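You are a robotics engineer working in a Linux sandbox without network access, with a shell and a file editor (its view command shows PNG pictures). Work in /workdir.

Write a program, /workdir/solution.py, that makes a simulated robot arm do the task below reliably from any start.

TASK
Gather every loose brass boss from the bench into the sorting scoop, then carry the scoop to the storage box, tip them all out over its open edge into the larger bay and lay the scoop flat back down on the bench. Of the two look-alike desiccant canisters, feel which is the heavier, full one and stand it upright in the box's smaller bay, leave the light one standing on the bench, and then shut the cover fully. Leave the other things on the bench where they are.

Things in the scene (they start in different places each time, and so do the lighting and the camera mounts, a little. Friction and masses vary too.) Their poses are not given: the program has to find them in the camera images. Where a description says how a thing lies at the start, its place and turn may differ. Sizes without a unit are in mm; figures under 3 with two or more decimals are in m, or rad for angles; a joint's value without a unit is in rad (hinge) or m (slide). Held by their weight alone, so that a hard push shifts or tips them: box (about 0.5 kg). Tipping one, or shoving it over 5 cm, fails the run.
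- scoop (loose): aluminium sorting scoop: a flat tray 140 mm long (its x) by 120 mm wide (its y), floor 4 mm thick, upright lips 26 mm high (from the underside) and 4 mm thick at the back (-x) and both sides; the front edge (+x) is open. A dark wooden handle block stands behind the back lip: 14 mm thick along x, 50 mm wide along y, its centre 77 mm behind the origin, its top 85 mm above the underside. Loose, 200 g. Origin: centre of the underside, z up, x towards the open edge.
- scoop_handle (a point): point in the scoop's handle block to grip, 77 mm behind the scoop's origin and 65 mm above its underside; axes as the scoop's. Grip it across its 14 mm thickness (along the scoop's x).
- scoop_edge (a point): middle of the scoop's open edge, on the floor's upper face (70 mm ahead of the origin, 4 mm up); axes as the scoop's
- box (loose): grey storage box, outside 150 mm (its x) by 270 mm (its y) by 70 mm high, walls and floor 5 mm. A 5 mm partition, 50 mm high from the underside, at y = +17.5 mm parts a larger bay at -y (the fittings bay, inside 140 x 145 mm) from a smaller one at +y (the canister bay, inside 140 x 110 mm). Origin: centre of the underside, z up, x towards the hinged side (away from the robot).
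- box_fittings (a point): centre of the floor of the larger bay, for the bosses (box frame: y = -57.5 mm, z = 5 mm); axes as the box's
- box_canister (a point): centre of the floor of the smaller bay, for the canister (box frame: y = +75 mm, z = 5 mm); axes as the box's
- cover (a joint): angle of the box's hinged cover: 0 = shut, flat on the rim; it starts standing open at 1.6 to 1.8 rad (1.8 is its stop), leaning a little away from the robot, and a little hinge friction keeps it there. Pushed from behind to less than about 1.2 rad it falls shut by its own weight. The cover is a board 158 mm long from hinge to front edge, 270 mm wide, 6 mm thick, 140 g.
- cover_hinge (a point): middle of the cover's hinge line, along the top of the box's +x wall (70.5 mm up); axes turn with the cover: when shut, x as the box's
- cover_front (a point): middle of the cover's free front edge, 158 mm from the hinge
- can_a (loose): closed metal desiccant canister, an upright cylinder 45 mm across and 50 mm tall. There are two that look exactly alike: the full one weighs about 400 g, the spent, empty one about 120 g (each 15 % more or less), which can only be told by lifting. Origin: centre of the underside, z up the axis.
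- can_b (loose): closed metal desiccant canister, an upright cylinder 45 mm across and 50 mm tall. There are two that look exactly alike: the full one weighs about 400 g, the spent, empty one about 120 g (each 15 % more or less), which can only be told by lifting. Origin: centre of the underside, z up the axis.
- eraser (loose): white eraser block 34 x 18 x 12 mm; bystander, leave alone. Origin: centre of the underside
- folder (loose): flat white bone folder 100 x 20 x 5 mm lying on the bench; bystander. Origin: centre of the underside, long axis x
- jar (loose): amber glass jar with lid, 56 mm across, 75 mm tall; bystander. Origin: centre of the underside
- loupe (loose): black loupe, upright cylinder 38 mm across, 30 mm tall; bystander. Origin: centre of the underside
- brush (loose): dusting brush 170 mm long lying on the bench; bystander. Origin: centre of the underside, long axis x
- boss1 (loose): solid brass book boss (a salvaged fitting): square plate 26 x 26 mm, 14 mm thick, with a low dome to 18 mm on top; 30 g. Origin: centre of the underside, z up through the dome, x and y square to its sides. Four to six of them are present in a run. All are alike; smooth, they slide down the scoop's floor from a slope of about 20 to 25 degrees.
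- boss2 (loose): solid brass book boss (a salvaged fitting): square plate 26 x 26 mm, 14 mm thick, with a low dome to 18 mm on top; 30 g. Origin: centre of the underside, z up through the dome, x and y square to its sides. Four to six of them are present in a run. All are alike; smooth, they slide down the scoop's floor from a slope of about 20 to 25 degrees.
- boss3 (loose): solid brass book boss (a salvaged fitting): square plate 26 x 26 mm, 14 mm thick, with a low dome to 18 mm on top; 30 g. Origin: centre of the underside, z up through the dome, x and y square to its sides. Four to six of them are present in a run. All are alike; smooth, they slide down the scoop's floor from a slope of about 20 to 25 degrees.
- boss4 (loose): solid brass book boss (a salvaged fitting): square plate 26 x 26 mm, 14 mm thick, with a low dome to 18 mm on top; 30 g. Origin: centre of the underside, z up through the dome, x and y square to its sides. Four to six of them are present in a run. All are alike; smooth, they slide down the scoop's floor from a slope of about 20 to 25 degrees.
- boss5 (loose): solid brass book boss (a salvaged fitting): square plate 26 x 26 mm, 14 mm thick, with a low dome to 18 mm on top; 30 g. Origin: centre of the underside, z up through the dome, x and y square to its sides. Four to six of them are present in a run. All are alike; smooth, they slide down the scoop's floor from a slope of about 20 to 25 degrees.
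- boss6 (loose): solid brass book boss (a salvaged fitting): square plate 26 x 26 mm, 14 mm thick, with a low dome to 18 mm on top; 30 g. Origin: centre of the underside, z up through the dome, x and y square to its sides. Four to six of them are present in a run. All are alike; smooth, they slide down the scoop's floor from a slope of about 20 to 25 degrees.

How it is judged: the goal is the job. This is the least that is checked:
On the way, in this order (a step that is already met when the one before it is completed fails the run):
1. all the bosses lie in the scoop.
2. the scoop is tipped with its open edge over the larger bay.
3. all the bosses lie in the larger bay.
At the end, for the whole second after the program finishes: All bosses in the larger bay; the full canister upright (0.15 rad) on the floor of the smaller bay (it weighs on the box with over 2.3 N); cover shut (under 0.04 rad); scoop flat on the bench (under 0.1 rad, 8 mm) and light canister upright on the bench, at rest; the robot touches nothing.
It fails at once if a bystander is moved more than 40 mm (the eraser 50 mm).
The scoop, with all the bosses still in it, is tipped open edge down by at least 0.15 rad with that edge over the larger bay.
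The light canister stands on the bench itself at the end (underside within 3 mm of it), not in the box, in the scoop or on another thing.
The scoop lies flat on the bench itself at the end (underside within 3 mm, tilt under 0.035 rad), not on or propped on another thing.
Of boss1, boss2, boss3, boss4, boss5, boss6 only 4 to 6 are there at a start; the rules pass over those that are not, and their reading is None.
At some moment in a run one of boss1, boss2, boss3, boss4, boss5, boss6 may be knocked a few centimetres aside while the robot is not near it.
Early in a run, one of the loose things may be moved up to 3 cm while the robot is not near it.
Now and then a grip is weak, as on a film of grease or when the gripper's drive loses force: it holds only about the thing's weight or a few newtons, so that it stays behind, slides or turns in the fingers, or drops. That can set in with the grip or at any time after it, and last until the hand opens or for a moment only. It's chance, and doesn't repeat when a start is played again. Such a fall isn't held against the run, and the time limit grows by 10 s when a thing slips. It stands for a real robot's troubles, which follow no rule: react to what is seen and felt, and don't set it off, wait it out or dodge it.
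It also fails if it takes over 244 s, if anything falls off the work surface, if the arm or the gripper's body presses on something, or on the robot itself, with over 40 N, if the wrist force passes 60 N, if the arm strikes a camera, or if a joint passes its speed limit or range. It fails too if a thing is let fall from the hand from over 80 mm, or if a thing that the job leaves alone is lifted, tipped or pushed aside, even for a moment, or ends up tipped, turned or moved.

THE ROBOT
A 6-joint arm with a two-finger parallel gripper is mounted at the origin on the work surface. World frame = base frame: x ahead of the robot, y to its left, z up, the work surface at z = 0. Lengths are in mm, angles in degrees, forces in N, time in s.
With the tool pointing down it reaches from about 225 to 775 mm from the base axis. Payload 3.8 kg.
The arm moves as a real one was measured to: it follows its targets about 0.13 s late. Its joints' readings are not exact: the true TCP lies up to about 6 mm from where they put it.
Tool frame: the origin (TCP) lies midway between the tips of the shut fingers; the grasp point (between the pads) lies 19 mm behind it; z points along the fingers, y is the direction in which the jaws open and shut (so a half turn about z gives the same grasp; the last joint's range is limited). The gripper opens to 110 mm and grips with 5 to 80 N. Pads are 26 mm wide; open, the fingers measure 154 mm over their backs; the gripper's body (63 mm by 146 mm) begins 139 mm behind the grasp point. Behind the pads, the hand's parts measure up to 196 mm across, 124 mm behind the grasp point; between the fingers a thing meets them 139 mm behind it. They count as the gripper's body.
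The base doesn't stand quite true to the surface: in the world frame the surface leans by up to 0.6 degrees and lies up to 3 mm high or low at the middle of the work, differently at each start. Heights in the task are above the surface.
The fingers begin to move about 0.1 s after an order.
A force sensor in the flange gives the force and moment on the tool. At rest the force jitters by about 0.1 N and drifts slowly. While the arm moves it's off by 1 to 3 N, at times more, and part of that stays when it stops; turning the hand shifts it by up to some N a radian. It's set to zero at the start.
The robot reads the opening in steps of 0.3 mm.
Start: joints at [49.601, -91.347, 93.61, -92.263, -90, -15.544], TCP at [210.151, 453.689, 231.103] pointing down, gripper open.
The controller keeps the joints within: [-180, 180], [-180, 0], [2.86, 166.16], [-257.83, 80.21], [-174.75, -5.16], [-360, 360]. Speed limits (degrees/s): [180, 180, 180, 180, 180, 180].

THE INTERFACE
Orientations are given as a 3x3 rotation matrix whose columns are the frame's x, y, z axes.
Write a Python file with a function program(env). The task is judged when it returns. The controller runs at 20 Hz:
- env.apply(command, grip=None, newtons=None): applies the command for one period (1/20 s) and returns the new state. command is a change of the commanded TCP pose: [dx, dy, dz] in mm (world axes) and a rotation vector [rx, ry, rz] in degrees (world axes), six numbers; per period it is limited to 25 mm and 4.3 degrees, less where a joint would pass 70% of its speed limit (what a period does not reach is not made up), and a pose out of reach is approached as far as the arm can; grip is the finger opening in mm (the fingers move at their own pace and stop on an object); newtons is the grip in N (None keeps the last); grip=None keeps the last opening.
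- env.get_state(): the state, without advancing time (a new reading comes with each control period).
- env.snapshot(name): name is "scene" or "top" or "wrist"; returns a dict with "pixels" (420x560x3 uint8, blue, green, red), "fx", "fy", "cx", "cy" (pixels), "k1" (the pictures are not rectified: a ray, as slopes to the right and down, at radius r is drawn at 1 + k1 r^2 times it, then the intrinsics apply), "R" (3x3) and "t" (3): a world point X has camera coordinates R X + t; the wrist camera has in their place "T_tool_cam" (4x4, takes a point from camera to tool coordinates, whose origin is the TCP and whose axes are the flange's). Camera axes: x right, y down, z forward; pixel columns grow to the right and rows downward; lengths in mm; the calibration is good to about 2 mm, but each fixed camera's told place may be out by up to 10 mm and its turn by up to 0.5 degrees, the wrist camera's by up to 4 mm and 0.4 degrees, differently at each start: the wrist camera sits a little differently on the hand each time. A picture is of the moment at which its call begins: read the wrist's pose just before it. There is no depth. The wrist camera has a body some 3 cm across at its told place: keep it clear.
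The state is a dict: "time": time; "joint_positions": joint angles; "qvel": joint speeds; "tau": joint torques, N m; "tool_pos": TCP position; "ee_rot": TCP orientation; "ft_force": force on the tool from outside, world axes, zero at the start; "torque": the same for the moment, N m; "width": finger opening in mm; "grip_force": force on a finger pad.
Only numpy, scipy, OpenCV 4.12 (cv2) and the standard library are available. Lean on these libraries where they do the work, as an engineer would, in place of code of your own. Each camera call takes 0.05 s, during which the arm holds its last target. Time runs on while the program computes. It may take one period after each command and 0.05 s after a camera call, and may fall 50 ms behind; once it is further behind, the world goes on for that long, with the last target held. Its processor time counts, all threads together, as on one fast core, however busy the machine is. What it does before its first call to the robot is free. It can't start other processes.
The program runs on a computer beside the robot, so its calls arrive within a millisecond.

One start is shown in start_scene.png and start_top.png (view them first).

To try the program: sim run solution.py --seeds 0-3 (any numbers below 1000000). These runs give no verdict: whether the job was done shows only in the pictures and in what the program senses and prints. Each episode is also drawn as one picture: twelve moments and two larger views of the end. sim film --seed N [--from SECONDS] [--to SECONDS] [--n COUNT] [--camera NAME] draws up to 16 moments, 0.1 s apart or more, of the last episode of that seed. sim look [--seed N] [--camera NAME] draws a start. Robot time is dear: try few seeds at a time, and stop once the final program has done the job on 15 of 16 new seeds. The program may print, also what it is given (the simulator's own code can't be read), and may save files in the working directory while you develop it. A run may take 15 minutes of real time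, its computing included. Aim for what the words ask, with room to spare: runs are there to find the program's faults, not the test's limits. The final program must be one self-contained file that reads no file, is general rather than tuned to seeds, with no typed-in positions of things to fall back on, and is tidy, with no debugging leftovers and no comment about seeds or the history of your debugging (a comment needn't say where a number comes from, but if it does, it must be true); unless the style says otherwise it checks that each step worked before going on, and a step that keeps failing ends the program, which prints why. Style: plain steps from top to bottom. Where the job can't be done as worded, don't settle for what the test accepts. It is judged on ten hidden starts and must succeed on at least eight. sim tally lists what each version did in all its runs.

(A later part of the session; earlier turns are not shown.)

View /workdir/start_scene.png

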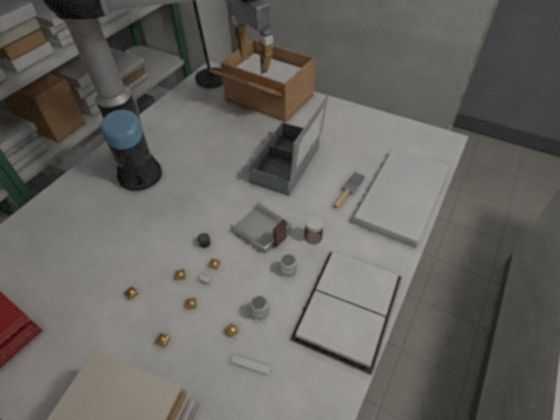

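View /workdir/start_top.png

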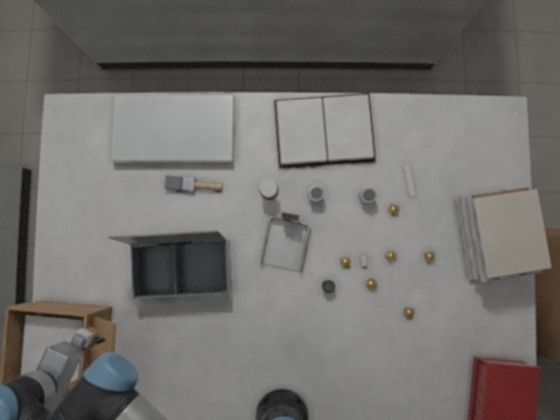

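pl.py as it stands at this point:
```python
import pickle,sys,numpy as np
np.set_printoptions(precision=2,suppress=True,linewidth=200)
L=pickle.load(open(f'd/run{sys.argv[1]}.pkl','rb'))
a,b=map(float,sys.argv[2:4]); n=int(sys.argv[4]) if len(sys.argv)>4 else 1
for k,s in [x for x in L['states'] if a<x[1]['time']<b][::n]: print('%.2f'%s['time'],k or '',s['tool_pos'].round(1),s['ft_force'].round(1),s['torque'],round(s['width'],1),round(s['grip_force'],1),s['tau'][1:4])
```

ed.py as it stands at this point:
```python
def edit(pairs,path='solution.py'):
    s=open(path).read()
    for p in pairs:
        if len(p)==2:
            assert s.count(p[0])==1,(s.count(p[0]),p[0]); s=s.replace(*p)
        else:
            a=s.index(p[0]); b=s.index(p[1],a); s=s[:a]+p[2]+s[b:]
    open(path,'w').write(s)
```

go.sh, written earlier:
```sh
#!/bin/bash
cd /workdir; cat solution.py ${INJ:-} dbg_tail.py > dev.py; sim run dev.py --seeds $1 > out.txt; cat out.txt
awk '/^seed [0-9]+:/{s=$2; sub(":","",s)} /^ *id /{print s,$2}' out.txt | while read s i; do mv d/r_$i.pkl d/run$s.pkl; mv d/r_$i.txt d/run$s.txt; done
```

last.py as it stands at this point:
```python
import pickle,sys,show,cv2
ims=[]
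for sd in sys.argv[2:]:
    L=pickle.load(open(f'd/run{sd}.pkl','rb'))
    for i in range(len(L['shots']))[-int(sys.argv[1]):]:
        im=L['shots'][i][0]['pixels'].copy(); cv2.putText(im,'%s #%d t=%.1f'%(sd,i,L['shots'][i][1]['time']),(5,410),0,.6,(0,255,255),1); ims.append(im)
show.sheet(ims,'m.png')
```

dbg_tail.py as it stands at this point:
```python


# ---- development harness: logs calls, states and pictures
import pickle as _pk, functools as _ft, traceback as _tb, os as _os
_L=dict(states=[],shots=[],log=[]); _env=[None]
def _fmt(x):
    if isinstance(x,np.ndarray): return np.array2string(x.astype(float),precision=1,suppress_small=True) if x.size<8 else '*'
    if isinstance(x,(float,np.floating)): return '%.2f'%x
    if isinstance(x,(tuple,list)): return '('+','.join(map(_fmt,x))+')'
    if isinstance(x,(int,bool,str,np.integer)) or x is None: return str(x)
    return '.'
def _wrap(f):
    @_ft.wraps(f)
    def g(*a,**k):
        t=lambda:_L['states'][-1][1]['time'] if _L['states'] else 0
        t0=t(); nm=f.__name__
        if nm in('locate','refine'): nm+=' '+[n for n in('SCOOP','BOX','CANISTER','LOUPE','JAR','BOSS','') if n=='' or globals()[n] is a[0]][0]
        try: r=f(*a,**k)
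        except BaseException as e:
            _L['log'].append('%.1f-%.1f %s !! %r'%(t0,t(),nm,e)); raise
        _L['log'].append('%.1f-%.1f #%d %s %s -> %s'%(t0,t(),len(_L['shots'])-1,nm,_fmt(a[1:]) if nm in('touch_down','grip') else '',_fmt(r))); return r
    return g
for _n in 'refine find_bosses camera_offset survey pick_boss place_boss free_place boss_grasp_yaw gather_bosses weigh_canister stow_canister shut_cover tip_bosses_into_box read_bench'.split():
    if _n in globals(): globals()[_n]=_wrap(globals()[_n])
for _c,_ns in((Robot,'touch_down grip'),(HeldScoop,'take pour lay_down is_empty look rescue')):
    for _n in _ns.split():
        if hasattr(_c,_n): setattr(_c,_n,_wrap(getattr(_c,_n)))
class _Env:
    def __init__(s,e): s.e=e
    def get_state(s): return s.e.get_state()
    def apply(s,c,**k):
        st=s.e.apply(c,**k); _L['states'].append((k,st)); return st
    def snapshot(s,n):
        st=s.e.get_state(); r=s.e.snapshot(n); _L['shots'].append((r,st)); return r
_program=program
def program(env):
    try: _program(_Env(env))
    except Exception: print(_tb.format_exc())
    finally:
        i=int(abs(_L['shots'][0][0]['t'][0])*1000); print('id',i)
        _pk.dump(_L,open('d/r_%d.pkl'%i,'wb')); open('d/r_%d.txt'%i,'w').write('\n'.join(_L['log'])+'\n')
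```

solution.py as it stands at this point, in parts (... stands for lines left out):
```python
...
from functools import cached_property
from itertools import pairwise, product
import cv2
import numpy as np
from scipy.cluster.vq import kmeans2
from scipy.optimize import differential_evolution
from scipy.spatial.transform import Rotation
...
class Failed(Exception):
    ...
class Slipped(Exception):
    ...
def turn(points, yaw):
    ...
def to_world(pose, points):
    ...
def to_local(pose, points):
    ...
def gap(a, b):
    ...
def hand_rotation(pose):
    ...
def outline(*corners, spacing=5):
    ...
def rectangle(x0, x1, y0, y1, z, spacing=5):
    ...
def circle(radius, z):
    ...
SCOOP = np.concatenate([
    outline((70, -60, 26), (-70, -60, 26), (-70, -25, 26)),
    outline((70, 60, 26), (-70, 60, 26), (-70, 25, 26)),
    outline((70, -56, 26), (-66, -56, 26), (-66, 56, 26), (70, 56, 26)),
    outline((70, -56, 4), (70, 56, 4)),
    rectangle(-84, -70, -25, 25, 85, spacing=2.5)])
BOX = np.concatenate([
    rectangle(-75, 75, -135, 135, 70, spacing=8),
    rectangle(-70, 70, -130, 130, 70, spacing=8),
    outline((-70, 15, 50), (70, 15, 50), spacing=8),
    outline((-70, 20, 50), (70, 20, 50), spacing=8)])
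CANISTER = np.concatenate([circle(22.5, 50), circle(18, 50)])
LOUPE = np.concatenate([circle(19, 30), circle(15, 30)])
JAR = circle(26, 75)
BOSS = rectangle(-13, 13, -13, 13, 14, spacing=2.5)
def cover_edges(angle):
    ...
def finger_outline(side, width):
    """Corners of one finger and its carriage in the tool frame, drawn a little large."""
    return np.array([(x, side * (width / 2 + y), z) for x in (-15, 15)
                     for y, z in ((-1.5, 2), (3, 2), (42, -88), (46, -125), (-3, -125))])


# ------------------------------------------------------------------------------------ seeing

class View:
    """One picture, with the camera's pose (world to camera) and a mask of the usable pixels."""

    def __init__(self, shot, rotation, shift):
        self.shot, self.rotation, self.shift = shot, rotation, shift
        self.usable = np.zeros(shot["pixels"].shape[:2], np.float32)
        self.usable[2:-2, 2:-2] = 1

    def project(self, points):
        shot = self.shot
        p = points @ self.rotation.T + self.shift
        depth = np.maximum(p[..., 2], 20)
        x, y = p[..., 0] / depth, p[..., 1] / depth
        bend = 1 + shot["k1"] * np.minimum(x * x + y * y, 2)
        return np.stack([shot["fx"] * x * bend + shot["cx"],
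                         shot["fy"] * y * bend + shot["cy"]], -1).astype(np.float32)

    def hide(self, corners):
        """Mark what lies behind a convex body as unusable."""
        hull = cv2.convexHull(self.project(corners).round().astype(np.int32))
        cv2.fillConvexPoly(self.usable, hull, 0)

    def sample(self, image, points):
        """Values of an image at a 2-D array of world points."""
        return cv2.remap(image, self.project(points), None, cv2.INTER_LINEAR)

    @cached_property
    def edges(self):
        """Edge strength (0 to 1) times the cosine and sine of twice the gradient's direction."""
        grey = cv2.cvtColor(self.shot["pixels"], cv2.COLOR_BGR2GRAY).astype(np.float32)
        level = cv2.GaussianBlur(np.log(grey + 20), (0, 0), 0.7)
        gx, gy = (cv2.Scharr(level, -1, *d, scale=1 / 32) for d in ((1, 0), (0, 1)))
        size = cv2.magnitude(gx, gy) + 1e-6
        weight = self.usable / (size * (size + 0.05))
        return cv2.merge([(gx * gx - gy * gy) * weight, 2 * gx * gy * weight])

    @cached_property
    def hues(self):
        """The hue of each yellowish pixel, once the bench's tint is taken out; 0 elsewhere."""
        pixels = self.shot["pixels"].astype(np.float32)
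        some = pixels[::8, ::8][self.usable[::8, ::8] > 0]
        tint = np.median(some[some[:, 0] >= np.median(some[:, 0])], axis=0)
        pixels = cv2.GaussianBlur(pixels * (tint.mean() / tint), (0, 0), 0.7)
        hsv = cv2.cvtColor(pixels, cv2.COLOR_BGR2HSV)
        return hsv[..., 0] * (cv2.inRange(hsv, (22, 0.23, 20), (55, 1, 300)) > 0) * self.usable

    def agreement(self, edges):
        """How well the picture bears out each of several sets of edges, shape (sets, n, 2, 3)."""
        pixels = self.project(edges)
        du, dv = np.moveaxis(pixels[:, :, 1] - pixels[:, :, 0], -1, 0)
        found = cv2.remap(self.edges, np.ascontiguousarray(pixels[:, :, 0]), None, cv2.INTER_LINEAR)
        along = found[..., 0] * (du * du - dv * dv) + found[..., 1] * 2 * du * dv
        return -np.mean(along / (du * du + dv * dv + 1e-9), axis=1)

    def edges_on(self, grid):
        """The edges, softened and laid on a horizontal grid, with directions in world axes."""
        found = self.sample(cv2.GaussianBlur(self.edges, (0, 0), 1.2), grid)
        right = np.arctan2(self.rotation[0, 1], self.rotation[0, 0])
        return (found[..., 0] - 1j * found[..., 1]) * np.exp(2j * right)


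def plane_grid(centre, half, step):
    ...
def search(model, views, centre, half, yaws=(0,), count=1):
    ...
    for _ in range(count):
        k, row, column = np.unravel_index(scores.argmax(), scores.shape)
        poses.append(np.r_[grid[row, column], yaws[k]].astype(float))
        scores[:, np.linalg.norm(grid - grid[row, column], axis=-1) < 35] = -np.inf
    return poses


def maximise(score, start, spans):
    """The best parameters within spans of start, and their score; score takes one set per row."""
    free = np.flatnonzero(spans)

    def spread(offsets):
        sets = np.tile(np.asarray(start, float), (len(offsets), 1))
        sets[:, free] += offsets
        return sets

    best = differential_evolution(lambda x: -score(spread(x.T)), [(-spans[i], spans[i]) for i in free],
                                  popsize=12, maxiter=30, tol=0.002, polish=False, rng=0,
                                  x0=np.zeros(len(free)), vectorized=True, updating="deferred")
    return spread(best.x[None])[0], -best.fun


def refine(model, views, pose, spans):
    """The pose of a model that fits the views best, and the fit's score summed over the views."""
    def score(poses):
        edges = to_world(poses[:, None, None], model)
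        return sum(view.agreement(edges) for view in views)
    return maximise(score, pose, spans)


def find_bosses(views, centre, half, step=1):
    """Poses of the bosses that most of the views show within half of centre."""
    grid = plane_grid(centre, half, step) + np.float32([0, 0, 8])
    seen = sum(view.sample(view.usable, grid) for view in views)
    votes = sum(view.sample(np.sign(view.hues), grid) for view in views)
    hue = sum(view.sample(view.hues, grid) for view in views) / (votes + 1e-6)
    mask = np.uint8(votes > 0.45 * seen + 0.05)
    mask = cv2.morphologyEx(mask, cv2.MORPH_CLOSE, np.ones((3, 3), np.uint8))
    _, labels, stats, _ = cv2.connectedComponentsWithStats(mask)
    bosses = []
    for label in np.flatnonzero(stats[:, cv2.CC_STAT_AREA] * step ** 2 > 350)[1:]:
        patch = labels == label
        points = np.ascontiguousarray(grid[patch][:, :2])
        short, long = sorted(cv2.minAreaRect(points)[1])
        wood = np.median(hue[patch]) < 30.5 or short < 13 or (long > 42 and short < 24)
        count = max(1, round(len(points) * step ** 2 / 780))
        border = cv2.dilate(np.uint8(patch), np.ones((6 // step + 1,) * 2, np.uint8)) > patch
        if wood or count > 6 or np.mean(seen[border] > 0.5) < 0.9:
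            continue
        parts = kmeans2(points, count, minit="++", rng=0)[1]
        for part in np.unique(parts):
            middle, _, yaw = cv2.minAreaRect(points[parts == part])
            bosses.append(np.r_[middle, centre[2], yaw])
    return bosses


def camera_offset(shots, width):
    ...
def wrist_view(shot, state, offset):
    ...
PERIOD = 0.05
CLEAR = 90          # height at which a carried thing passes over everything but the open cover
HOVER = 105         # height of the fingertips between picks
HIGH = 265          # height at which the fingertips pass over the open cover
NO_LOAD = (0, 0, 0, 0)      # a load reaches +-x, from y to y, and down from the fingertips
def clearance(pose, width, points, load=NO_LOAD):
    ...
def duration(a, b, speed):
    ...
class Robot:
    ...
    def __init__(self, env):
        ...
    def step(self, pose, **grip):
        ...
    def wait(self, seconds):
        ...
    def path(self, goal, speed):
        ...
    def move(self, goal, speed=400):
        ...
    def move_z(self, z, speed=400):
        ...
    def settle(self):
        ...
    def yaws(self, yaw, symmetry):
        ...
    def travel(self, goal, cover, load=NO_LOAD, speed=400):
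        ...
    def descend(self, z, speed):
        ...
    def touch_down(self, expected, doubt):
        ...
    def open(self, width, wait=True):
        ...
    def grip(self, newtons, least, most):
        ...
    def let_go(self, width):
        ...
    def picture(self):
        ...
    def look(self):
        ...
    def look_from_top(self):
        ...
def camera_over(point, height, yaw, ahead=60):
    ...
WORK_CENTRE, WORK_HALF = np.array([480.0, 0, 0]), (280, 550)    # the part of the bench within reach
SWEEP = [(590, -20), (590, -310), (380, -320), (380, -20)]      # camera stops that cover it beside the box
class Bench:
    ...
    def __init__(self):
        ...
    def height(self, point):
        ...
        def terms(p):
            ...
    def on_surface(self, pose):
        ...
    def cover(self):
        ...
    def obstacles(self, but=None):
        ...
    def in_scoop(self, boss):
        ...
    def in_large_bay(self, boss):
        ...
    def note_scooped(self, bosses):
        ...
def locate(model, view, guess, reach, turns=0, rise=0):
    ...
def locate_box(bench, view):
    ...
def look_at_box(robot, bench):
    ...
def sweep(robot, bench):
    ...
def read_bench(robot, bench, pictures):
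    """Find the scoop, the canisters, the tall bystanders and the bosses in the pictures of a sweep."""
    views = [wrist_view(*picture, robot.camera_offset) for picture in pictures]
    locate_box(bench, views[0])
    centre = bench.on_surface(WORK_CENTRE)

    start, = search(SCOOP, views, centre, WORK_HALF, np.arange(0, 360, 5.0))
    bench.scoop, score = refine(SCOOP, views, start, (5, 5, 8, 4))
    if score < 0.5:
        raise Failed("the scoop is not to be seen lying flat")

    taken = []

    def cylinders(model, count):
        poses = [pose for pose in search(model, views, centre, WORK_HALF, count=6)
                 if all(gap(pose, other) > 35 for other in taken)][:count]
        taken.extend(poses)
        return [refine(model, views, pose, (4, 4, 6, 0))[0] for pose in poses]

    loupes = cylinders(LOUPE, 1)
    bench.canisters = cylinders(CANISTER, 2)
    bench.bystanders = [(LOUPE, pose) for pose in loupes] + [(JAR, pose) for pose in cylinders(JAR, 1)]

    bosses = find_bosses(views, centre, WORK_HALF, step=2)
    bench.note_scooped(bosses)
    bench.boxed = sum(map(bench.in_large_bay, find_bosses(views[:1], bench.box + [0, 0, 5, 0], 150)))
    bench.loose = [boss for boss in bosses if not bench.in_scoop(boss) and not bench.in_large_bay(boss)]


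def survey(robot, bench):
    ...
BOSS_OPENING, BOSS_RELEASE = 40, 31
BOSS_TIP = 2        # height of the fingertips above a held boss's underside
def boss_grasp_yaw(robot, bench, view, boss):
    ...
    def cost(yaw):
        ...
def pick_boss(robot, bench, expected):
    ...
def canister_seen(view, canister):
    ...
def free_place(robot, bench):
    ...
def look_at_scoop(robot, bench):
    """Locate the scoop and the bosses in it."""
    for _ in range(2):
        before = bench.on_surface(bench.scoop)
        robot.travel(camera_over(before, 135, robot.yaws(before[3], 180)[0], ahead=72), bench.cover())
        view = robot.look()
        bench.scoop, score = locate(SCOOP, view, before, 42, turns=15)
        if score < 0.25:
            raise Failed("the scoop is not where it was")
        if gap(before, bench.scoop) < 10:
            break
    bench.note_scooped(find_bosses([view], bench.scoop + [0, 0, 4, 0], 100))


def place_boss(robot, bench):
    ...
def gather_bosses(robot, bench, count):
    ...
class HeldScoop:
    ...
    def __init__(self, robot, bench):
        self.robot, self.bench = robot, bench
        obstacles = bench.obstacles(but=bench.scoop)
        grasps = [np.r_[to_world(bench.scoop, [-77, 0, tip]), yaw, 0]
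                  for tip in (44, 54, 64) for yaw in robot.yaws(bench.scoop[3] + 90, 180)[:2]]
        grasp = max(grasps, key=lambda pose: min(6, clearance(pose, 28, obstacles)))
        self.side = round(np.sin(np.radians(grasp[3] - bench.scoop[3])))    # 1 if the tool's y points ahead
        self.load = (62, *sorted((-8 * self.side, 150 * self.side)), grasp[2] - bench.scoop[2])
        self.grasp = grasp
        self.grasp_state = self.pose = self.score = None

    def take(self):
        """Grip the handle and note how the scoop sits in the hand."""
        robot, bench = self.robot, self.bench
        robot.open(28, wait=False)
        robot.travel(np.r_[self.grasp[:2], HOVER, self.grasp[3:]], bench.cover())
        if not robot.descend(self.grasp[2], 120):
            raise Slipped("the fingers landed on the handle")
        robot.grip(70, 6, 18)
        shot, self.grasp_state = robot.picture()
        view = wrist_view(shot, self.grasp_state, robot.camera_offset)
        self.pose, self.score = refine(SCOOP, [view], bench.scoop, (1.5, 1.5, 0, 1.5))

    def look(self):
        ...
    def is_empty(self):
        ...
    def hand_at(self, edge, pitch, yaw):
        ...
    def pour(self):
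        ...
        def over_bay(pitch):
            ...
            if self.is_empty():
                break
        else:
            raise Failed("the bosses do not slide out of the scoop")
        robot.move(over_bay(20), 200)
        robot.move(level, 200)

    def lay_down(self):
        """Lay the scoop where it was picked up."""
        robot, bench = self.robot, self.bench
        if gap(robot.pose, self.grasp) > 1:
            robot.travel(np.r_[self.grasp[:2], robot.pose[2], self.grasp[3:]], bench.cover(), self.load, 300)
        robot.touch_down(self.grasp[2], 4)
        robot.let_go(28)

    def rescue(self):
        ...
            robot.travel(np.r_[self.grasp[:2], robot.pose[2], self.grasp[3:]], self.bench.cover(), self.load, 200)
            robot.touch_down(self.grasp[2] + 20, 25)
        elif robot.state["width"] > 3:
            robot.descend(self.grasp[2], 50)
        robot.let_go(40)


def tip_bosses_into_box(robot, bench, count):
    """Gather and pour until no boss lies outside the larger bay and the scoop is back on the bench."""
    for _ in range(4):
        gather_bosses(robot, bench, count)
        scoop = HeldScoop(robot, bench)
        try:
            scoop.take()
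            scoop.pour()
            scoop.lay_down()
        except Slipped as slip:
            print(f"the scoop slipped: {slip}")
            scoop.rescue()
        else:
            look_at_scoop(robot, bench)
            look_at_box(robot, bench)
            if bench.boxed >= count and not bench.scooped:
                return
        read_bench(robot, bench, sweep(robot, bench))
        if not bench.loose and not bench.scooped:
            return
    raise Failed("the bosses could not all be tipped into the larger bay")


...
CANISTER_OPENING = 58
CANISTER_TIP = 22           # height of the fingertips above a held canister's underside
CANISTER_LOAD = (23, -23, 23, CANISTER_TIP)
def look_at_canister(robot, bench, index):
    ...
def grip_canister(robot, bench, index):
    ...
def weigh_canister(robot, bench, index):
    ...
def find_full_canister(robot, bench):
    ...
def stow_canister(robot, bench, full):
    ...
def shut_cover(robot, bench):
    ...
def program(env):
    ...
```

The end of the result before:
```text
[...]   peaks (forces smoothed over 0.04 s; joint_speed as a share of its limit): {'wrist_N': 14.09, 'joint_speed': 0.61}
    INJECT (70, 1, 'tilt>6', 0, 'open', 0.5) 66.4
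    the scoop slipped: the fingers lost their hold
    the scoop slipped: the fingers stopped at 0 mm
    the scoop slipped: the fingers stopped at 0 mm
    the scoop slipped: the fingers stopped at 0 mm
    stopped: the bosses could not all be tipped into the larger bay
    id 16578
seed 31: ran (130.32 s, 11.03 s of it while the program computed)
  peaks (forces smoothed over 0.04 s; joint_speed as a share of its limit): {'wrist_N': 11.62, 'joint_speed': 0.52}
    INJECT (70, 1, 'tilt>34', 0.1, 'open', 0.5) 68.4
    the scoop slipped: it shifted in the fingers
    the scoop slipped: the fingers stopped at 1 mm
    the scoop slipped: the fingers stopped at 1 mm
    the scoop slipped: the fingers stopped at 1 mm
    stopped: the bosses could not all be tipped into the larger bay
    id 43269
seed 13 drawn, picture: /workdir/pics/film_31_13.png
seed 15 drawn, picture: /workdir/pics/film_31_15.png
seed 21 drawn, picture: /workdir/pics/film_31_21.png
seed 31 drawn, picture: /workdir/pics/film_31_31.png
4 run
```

```bash
cd /workdir; for s in 13 15 21 31; do echo == $s; grep -A16 -m1 " take " d/run$s.txt | grep -v -E "LOUPE|JAR|CANIS"| cut -c1-150; done; python3 pl.py 13 61.3 68 4 | cut -c1-100; python3 - <<'E'
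import pickle,show,cv2
ims=[]
for sd in (13,21,31):
    L=pickle.load(open(f'd/run{sd}.pkl','rb'))
    k=int([l for l in L['log'] if 'rescue' in l][0].split('#')[1].split()[0])
    for i in (k,k+1,k+2):
        im=L['shots'][i][0]['pixels'].copy(); cv2.putText(im,'%s #%d t=%.1f'%(sd,i,L['shots'][i][1]['time']),(5,410),0,.6,(0,255,255),1); ims.append(im)
show.sheet(ims,'m.png')
E
```

View /workdir/m.png

```text
== 13
55.7-59.3 #16 take  -> None
59.9-59.9 #17 refine SCOOP  -> ([470.3  15.9   0.5 238. ],0.23)
59.6-59.9 #17 look  -> .
63.9-63.9 #18 refine SCOOP  -> ([470.9  15.9 -11.9 238.2],0.27)
63.7-63.9 look !! Slipped('it shifted in the fingers')
59.3-63.9 pour !! Slipped('it shifted in the fingers')
63.9-68.3 #18 rescue  -> None
78.4-78.4 #23 refine BOX  -> ([497.1 385.7   0.8  -6.7],0.51)
78.4-78.4 #23 refine SCOOP  -> ([504.6 455.8  -7.9 173.4],0.34)
78.4-78.4 read_bench !! Failed('the scoop is not to be seen lying flat')
8.3-78.4 tip_bosses_into_box !! Failed('the scoop is not to be seen lying flat')
== 15
54.2-57.9 #17 take  -> None
58.5-58.5 #18 refine SCOOP  -> ([ 509.6 -104.2   -5.5  124.8],0.24)
58.3-58.5 #18 look  -> .
61.0-61.0 #19 refine SCOOP  -> ([ 509.3 -104.3   -4.5  125.2],0.30)
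60.7-61.0 #19 look  -> .
63.8-63.8 #20 refine SCOOP  -> ([ 509.1 -104.5   -4.9  125.1],0.31)
63.5-63.8 #20 look  -> .
63.5-63.8 #20 is_empty  -> .
57.9-64.7 #20 pour  -> None
66.2-67.6 #20 touch_down (39.93,4) -> 40.06
64.7-68.4 #20 lay_down  -> None
70.4-70.4 #21 refine SCOOP  -> ([ 507.5 -104.8   -4.1  125.1],0.53)
70.4-70.4 #21 find_bosses  -> ()
72.4-72.4 #22 refine BOX  -> ([529.9 344.3  -0.3   0.1],0.61)
72.4-72.4 #22 find_bosses  -> ([504.9 303.3   4.7  90. ],[549.4 304.8   4.7  90. ],[539.  344.    4.7  85.6],[508.9 345.3   4.7  90. ])
8.1-72.4 #22 tip_bosses_into_box  -> None
== 21
58.2-61.8 #16 take  -> None
62.4-62.4 #17 refine SCOOP  -> ([575.5  75.4  -1.  349.6],0.30)
62.1-62.4 #17 look  -> .
66.0-66.0 #18 refine SCOOP  -> ([575.2  75.4  -0.6 349.5],0.34)
65.7-66.0 #18 look  -> .
61.8-67.1 pour !! Slipped('the fingers lost their hold')
67.1-68.1 #18 rescue  -> None
75.7-75.7 #23 refine BOX  -> ([404.3 361.6  -1.7  -4. ],0.45)
75.7-75.7 #23 refine SCOOP  -> ([389.8 204.1   5.4  85.5],0.62)
75.7-75.7 #23 find_bosses  -> ([359.  192.    1.7   0. ],[360.  143.    1.7  90. ],[388.1 145.6   1.7  11.3],[356.2 162.1   1.7   4.8],[381.4 178.7   
75.7-75.7 #23 find_bosses  -> ()
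75.7-75.7 #23 read_bench  -> None
79.6-79.6 #24 refine BOX  -> ([403.9 361.5  -0.9  -4. ],0.49)
== 31
57.4-61.9 #16 take  -> None
62.5-62.5 #17 refine SCOOP  -> ([ 590.2 -117.8   -2.   220.1],0.28)
62.2-62.5 #17 look  -> .
66.1-66.1 #18 refine SCOOP  -> ([ 590.5 -117.6   -0.9  220.4],0.27)
65.8-66.1 #18 look  -> .
68.9-68.9 #19 refine SCOOP  -> ([ 590.1 -117.5  -11.9  220.5],0.04)
68.6-68.9 look !! Slipped('it shifted in the fingers')
68.6-68.9 is_empty !! Slipped('it shifted in the fingers')
61.9-68.9 pour !! Slipped('it shifted in the fingers')
68.9-69.9 #19 rescue  -> None
76.8-76.8 #24 refine BOX  -> ([508.  230.3   2.5  -4.6],0.55)
76.8-76.8 #24 refine SCOOP  -> ([503.2 185.3  -8.6 355.6],0.72)
76.8-76.8 #24 find_bosses  -> ([506.2 228.4  -0.6  63.4],[510.  206.   -0.6  90. ],[540.  206.   -0.6  90. ],[453.1 239.5  -0.6  59. ])
61.31  [506.9  86.6 134.5] [ 5.3  1.9 -2.4] [ 0.25 -0.28  0.15] 11.9 70.0 [-29.39 -24.98  -2.84]
61.51  [503.9  90.7 134.5] [ 5.6  1.9 -3.4] [ 0.27 -0.43  0.18] 15.0 5.1 [-29.53 -24.86  -2.75]
61.71  [500.1  95.7 134.5] [ 5.8  0.9 -3.6] [ 0.16 -0.43  0.19] 15.0 5.0 [-29.36 -24.72  -2.73]
61.91  [495.9 101.2 134.5] [ 5.9  0.6 -3.6] [ 0.04 -0.41  0.19] 14.7 5.0 [-29.02 -24.6   -2.77]
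62.11  [491.4 107.2 134.5] [ 7.2 -0.5 -3.7] [-0.08 -0.37  0.18] 14.7 5.0 [-28.47 -24.79  -2.81]
62.31  [486.9 113.3 134.5] [ 6.1 -1.7 -3.3] [-0.19 -0.35  0.19] 14.7 5.0 [-27.65 -24.7   -2.82]
62.51  [482.3 119.3 134.5] [ 6.2 -2.2 -3. ] [-0.27 -0.27  0.19] 14.7 5.0 [-26.66 -24.86  -2.86]
62.71  [478.1 125.  134.5] [ 6.2 -3.1 -3.2] [-0.33 -0.21  0.17] 14.7 5.0 [-25.63 -25.06  -2.94]
62.91  [474.2 130.  134.5] [ 5.5 -2.9 -3. ] [-0.37 -0.14  0.15] 14.7 5.0 [-24.66 -25.24  -3.02]
63.11  [471.  134.3 134.5] [ 4.7 -4.  -3.5] [-0.39 -0.05  0.14] 14.7 5.0 [-23.86 -25.37  -3.06]
63.31  [468.5 137.6 134.5] [ 4.1 -3.9 -3.6] [-0.41  0.01  0.11] 14.7 5.0 [-23.3  -25.58  -3.11]
63.51  [466.8 139.9 134.5] [ 3.9 -3.7 -3.7] [-0.41  0.05  0.1 ] 14.7 5.0 [-22.89 -25.54  -3.15]
63.71  [466.  140.9 134.5] [ 4.2 -4.  -3.4] [-0.41  0.07  0.1 ] 14.7 5.0 [-22.79 -25.5   -3.16]
63.91  [465.9 141.  134.5] [ 4.3 -3.6 -3.3] [-0.41  0.06  0.1 ] 14.7 5.0 [-23.08 -25.27  -3.19]
64.16  [465.9 141.  134.5] [ 4.4 -3.6 -3.4] [-0.42  0.06  0.1 ] 14.7 5.0 [-23.08 -25.25  -3.2 ]
64.36  [465.9 141.  134.5] [ 4.2 -3.8 -3.4] [-0.39  0.07  0.11] 14.7 5.0 [-23.1  -25.26  -3.18]
64.56  [465.9 141.  134.5] [ 4.1 -3.6 -3.5] [-0.42  0.07  0.11] 14.7 5.0 [-22.97 -25.08  -3.2 ]
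64.76  [466.  141.  133.4] [ 4.  -3.7 -3.3] [-0.41  0.06  0.1 ] 14.7 5.0 [-22.86 -24.89  -3.22]
64.96  [466.  141.  130.4] [ 4.1 -3.6 -3.1] [-0.39  0.07  0.08] 14.7 5.0 [-22.92 -24.85  -3.21]
65.16  [466.  141.  125.3] [ 3.9 -3.8 -3. ] [-0.4   0.08  0.1 ] 14.7 5.0 [-23.02 -24.79  -3.22]
65.36  [465.9 141.  118.5] [ 3.7 -3.8 -2.9] [-0.41  0.08  0.1 ] 14.7 5.0 [-23.16 -24.79  -3.24]
65.56  [466.  141.  110.3] [ 3.6 -3.9 -2.3] [-0.34  0.07  0.1 ] 14.0 5.0 [-23.08 -24.36  -3.14]
65.76  [466.2 140.9 101.3] [ 3.2 -5.2  1.3] [-0.54  0.11  0.08] 14.7 5.1 [-21.71 -22.66  -2.85]
65.96  [466.3 140.8  91.6] [ 3.2 -6.   1.4] [-0.71  0.12  0.1 ] 17.5 5.3 [-21.77 -22.32  -2.78]
66.16  [466.3 140.9  81.6] [ 4.  -6.   1.5] [-0.56  0.11  0.11] 20.6 5.5 [-22.08 -22.15  -2.78]
66.36  [466.3 140.9  72.1] [ 3.4 -5.6  1.2] [-0.54  0.09  0.09] 24.0 5.8 [-22.37 -21.94  -2.75]
66.56  [466.3 140.9  63.4] [ 3.1 -5.9  1.5] [-0.53  0.09  0.1 ] 27.1 6.1 [-22.63 -21.67  -2.75]
66.76  [466.2 140.9  56. ] [ 2.9 -6.1  1.6] [-0.48  0.07  0.1 ] 30.0 6.5 [-22.96 -21.57  -2.74]
66.96  [466.3 141.   50.2] [ 3.6 -5.8  1.7] [-0.38  0.11  0.09] 32.4 6.3 [-23.13 -21.35  -2.72]
67.16  [466.2 141.   46.3] [ 2.5 -5.6  1.7] [-0.36  0.14  0.13] 34.0 6.8 [-23.24 -21.29  -2.76]
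67.36  [466.3 141.   44.5] [ 3.1 -4.7  1.9] [-0.25  0.13  0.09] 34.6 7.1 [-23.2  -21.11  -2.74]
67.56 {'grip': 40, 'newtons': 20} [466.5 141.   44.5] [ 2.9 -6.5  6.5] [-0.09  0.19  0.14] 33.4 21.8
67.76  [466.1 141.   44.1] [ 3.6 -3.6 -0.1] [-0.26  0.04  0.09] 39.6 0.1 [-23.76 -21.42  -2.83]
67.96  [465.8 141.   50.2] [ 3.2 -4.7 -2.1] [-0.39  0.06  0.11] 39.9 0.3 [-28.49 -26.37  -2.64]
```

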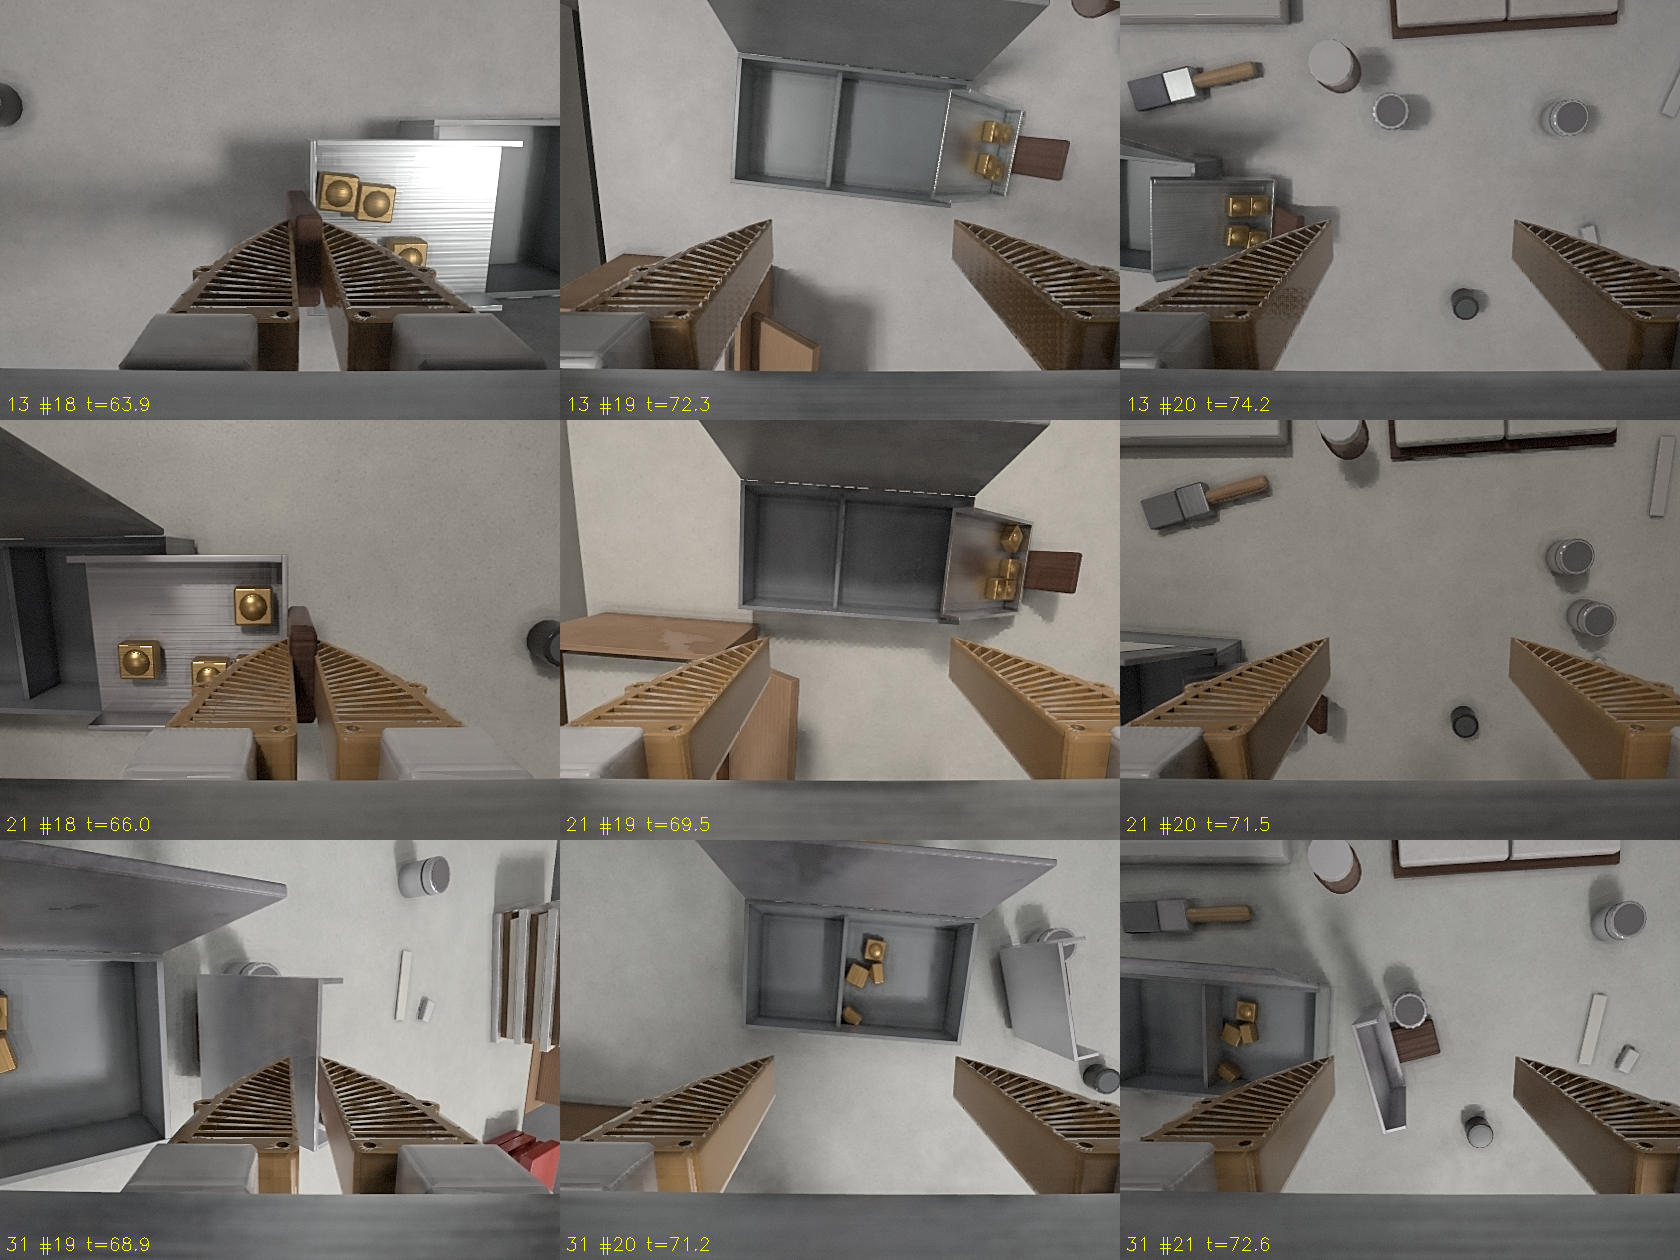

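```bash
cd /workdir; python3 - <<'E'
from ed import edit
edit([
('''    @cached_property
    def hues(self):''','''    def agreement''','''    @cached_property
    def hsv(self):
        """Hue, saturation and value, once the bench's tint is taken out."""
        pixels = self.shot["pixels"].astype(np.float32)
        some = pixels[::8, ::8][self.usable[::8, ::8] > 0]
        tint = np.median(some[some[:, 0] >= np.median(some[:, 0])], axis=0)
        return cv2.cvtColor(cv2.GaussianBlur(pixels * (tint.mean() / tint), (0, 0), 0.7), cv2.COLOR_BGR2HSV)

    @cached_property
    def hues(self):
        """The hue of each yellowish pixel; 0 elsewhere."""
        return self.hsv[..., 0] * (cv2.inRange(self.hsv, (22, 0.23, 20), (55, 1, 300)) > 0) * self.usable

    @cached_property
    def dark_wood(self):
        """Near 1 on the colour of the scoop's handle, fading to 0 around it."""
        hue, saturation, _ = cv2.split(self.hsv)
        mask = ((hue < 25) | (hue > 345)) & (saturation > 0.17)
        return cv2.GaussianBlur(mask * self.usable, (0, 0), 3)

'''),
("def maximise(score, start, spans):","def maximise(score, start, spans, effort=1):"),
("popsize=12, maxiter=30,","popsize=12 * effort, maxiter=30 * effort,"),
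('def find_bosses(','''def propped(poses, points):
    """World positions of points (n, 3) of a scoop at each (x, y, z, yaw, pitch), its lower end on the bench."""
    axes = Rotation.from_euler("ZY", poses[:, 3:], degrees=True).as_matrix()
    slope = np.sin(np.radians(poses[:, 4]))
    origins = poses[:, :3] + np.outer(np.maximum(70 * slope, -84 * slope), [0, 0, 1])
    return points @ axes.transpose(0, 2, 1) + origins[:, None]


def find_propped_scoop(views, guess):
    """The pose of a scoop that lies near guess with one end raised, and the mean score of its edges."""
    handle = np.array(list(product([-77], (-18, 0, 18), (45, 60, 75))))

    def edge_score(poses):
        edges = propped(poses, SCOOP.reshape(-1, 3)).reshape(len(poses), -1, 2, 3)
        return np.mean([view.agreement(edges) for view in views], axis=0)

    def score(poses):
        wood = [view.sample(view.dark_wood, propped(poses, handle)) for view in views]
        return edge_score(poses) + 0.3 * np.mean(wood, axis=(0, 2))

    pose, _ = maximise(score, np.r_[guess, -10], (80, 80, 0, 40, 50), effort=3)
    return maximise(edge_score, pose, (4, 4, 4, 3, 4))


def find_bosses('''),
])
E
cat > t4.py <<'E'
import pickle,show,time
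from solution import *
np.set_printoptions(precision=1,suppress=True)
ims=[]
for sd,box in ((13,[497.1,385.7,.8,-6.7]),(21,[404.3,361.6,-1.7,-4]),(31,[508,230.3,2.5,-4.6])):
    L=pickle.load(open(f'd/run{sd}.pkl','rb')); P=L['shots']; off,_=camera_offset([s for s,_ in P[1:6]],P[1][1]['width']); box=np.array(box)
    k=int([l for l in L['log'] if 'rescue' in l][0].split('#')[1].split()[0])
    V=[wrist_view(*P[i],off) for i in range(k+1,k+6)]
    for vs in (V[:1],[V[0],V[4]],V):
      for d in ((0,0,0),(30,20,15),(-25,-20,-20)):
        t=time.process_time(); p,s=find_propped_scoop(vs,np.r_[to_world(box,[d[0],-160+d[1],0]),box[3]+90+d[2]]); print(sd,len(vs),p,round(s,2),round(time.process_time()-t,2))
    for v in (V[0],V[1],V[4]):
        im=v.shot['pixels'].copy()
        for q in v.project(propped(p[None],SCOOP[:,0])[0]): cv2.circle(im,tuple(map(int,q.round())),1,(0,0,255),-1)
        ims.append(im)
show.sheet(ims,'m.png')
E
python3 t4.py; grep -h "refine SCOOP" d/run{0,7,8,11,15,24}.txt | sed 's/.*,//;s/)//' | sort | uniq -c | tr '\n' ' '
```

View /workdir/m.png

```text
13 1 [478.7 237.    0.8  83.  -42.6] 0.44 0.25
13 1 [478.8 237.1   0.8  83.  -42.7] 0.44 0.27
13 1 [478.7 237.1   0.8  83.  -42.7] 0.44 0.26
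13 2 [478.1 235.6  -3.2  82.8 -42.3] 0.44 0.35
13 2 [478.2 235.6  -3.2  82.8 -42.4] 0.44 0.38
13 2 [478.2 235.7  -3.2  82.8 -42.5] 0.44 0.36
13 5 [478.3 235.6  -3.1  83.  -42.4] 0.21 0.72
13 5 [478.5 239.4  -2.1  83.  -32.2] 0.19 0.76
13 5 [478.5 235.6  -3.2  82.8 -42.4] 0.21 0.74
21 1 [391.  206.6   1.2  85.9 -38.5] 0.59 0.25
21 1 [390.7 203.1  -0.8  86.  -39.5] 0.58 0.24
21 1 [391.  207.2   2.2  86.  -38.6] 0.6 0.22
21 2 [390.2 205.3  -1.5  85.5 -38.4] 0.54 0.32
21 2 [390.3 205.3  -1.4  85.6 -38.5] 0.54 0.31
21 2 [390.1 205.3  -1.4  85.6 -38.5] 0.54 0.36
21 5 [390.4 205.5  -1.3  85.6 -38.4] 0.23 0.77
21 5 [390.4 205.5  -1.2  85.7 -38.1] 0.23 0.68
21 5 [390.4 205.5  -1.1  85.8 -38.3] 0.23 0.8
31 1 [491.1 132.2   2.5  69.1 -59.5] 0.25 0.45
31 1 [490.  149.   -1.2  85.4  35.7] 0.34 0.37
31 1 [452.9 109.9  -0.6  54.9 -57.8] 0.2 0.4
31 2 [549.9  35.    0.1  47.3 -52.7] 0.12 0.48
31 2 [478.8  57.4   6.2  97.7 -62.7] 0.11 0.49
31 2 [546.2  36.6   2.5  50.3 -52.7] 0.12 0.44
31 5 [478.3  52.7   2.9 107.3 -64. ] 0.11 1.17
31 5 [478.2  53.1   3.1 107.5 -64. ] 0.11 0.97
31 5 [474.9  54.6   2.2 106.  -62.9] 0.1 1.03
      1 0.21       2 0.24       3 0.25       1 0.26       2 0.27       3 0.28       1 0.29       3 0.30       4 0.31       1 0.35       1 0.43       4 0.44       3 0.45       2 0.46       1 0.48       1 0.49       4 0.50       1 0.51       3 0.52       8 0.53       3 0.54       4 0.55       2 0.56       1 0.58       1 1.23       1 1.28       1 1.56       2 1.98       1 2.05       1 2.20
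```

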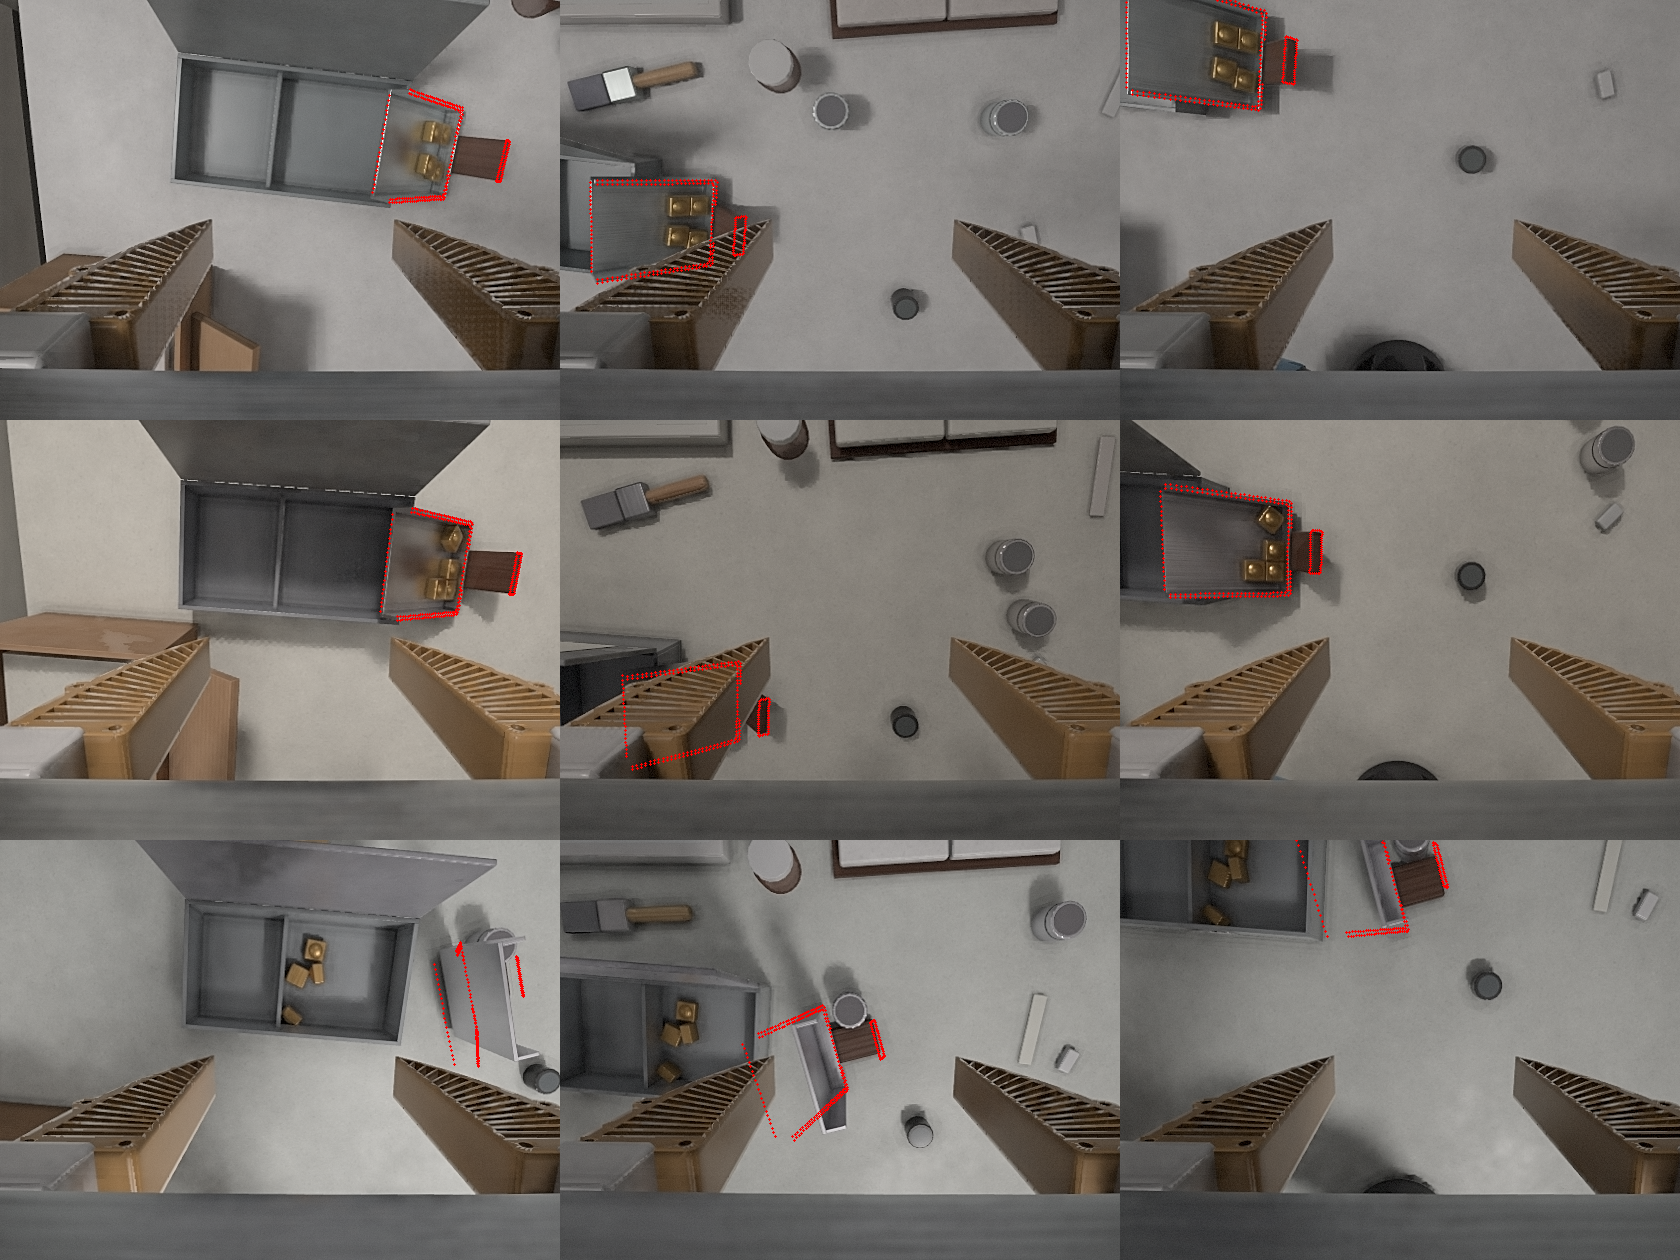

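```bash
cd /workdir; python3 - <<'E'
from ed import edit
edit([
("for tip in (44, 54, 64)","for tip in (32, 44, 54, 64)"),
("min(6, clearance(pose, 28, obstacles))","min(8, clearance(pose, 28, obstacles))"),
("robot.grip(70, 6, 18)","robot.grip(60, 8, 18)"),
('''    def lay_down(self):''','''def tip_bosses''','''    def carry_back(self, height):
        """Bring the scoop, level and with its underside at height, over the place where it was picked up."""
        robot = self.robot
        above = self.grasp + [0, 0, height, 0, 0]
        if gap(robot.pose, above) > 1:
            robot.move(np.r_[robot.pose[:2], above[2], robot.pose[3], 0], 150)
            robot.travel(above, self.bench.cover(), self.load, 300)

    def lay_down(self, slid):
        """Lower the scoop, which may have slid this far down the fingers, to the bench and let go."""
        self.robot.step(self.robot.pose, newtons=25)
        self.robot.touch_down(self.grasp[2] + slid / 2, slid / 2 + 2)
        self.robot.let_go(28)

    def put_back(self):
        self.carry_back(CLEAR + 10)
        self.look()
        self.lay_down(slid=8)

    def fetch(self):
        """Grip the scoop where it has fallen from the hand; False if it needn't or can't be fetched."""
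        robot, bench = self.robot, self.bench
        twist = self.grasp[3] - bench.scoop[3]
        yaw = robot.pose[3] - twist
        guess = bench.on_surface(np.r_[robot.pose[:3] + turn([60, 0, 0], yaw), yaw])
        robot.open(28)
        robot.move(np.r_[robot.pose[:2], HIGH, robot.pose[3], 0])
        views = []
        for x in (40, -90):
            robot.move(camera_over(to_world(guess, [x, 0, 0]), HIGH, robot.pose[3]))
            views.append(robot.look())
        pose, score = find_propped_scoop(views, guess)
        if score < 0.3 or (gap(pose, bench.scoop) < 20 and abs(pose[4]) < 4):
            return False
        attitude = pose[3] + twist, self.side * pose[4]
        grasp, approach = propped(pose[None], np.array([[-77, 0, 44], [-77, 0, 125]]))[0]
        robot.move([*approach[:2], HIGH, *attitude])
        robot.move([*approach, *attitude], 200)
        robot.move([*grasp, *attitude], 70)
        robot.wait(0.15)
        robot.grip(60, 8, 18)
        robot.move_z(grasp[2] + CLEAR, 100)
        return True

    def rescue(self):
        """After a slip, get the scoop back to its place on the bench."""
        robot = self.robot
        for _ in range(3):
            try:
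                robot.held_width = None
                robot.wait(0.5)
                if 4 < robot.state["width"] < 22 or self.fetch():
                    robot.held_width = robot.state["width"]
                    self.carry_back(CLEAR + 45)
                    self.lay_down(slid=50)
                return
            except Slipped as slip:
                print(f"the scoop slipped again: {slip}")
        raise Failed("the scoop could not be brought back")


'''),
("            scoop.lay_down()\n","            scoop.put_back()\n"),
('''    if score < 0.5:
        raise Failed("the scoop is not to be seen lying flat")''','''    seen = sum(view.sample(view.usable, to_world(bench.scoop, SCOOP[None, :, 0])).mean() for view in views)
    if score < 0.3 * seen:
        raise Failed("the scoop is not to be seen lying flat")'''),
('''        if score < 0.25:
            raise Failed("the scoop is not where it was")
        if gap(before, bench.scoop) < 10:
            break
''','''        if gap(before, bench.scoop) < 10:
            break
    if score < 0.3:
        raise Failed("the scoop does not lie flat where it was")
'''),
('''        if not robot.descend(self.grasp[2], 120):
''','''        if not robot.descend(self.grasp[2], 120):
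            robot.move_z(HOVER)
'''),
])
E
sed -i 's/take pour lay_down/take pour fetch put_back lay_down/; s/camera_offset survey/camera_offset find_propped_scoop survey/' dbg_tail.py
python3 - <<'E'
import pickle,glob
from solution import *
for f in sorted(glob.glob('d/w_*.pkl')):
    D=pickle.load(open(f,'rb')); P=[(s,s['st']) for s in D[0] if s['name']=='wrist']
    off,_=camera_offset([s for s,_ in P],P[1][1]['width']); V=[wrist_view(*p,off) for p in P]
    p,s=refine(SCOOP,V,search(SCOOP,V,WORK_CENTRE,WORK_HALF,np.arange(0,360,5.))[0],(5,5,8,4))
    print(round(s/sum(v.sample(v.usable,to_world(p,SCOOP[None,:,0])).mean() for v in V),2),end=' ')
E
cat > spec.txt <<'E'
{503:(60,1,'z>115',.8,'weak'),16578:(60,1,'tilt>6',0,'open',.5),43269:(60,1,'z>115',.7,'open',.5),6820:(22,3,'z>115',1.0,'open',.4)}
E
INJ=inj.py ./go.sh 13,15,21,31 | grep -v printed
```

```text
0.57 0.51 0.62 0.51 0.45 0.45 0.48 0.53 0.45 0.52 seed 13: ran (147.47 s, 4.87 s of it while the program computed)
  peaks (forces smoothed over 0.04 s; joint_speed as a share of its limit): {'wrist_N': 14.02, 'joint_speed': 0.62}
    INJECT (60, 1, 'z>115', 0.8, 'weak') 62.3
    the scoop slipped: it shifted in the fingers
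    the canisters weigh 5.1 N and 2.4 N
    done: 4 bosses and the full canister are in the box, and the cover is shut
    id 503
seed 15: ran (132.47 s, 4.72 s of it while the program computed)
  peaks (forces smoothed over 0.04 s; joint_speed as a share of its limit): {'wrist_N': 13.33, 'joint_speed': 0.6}
    the canisters weigh 5.1 N and 1.9 N
    INJECT (22, 3, 'z>115', 1.0, 'open', 0.4) 97.0
    the full canister slipped: the fingers lost their hold
    done: 4 bosses and the full canister are in the box, and the cover is shut
    id 6820
seed 21: ran (152.22 s, 4.58 s of it while the program computed)
  peaks (forces smoothed over 0.04 s; joint_speed as a share of its limit): {'wrist_N': 14.08, 'joint_speed': 0.61}
    INJECT (60, 1, 'tilt>6', 0, 'open', 0.5) 68.6
    the scoop slipped: it shifted in the fingers
    the canisters weigh 4.6 N and 1.2 N
    done: 4 bosses and the full canister are in the box, and the cover is shut
    id 16578
seed 31: ran (80.2 s, 5.5 s of it while the program computed)
  peaks (forces smoothed over 0.04 s; joint_speed as a share of its limit): {'wrist_N': 11.62, 'joint_speed': 0.56}
    INJECT (60, 1, 'z>115', 0.7, 'open', 0.5) 61.2
    the scoop slipped: the fingers lost their hold
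    stopped: the scoop does not lie flat where it was
    id 43269
seed 13 drawn, picture: /workdir/pics/film_35_13.png
seed 15 drawn, picture: /workdir/pics/film_35_15.png
seed 21 drawn, picture: /workdir/pics/film_35_21.png
seed 31 drawn, picture: /workdir/pics/film_35_31.png
4 run
```

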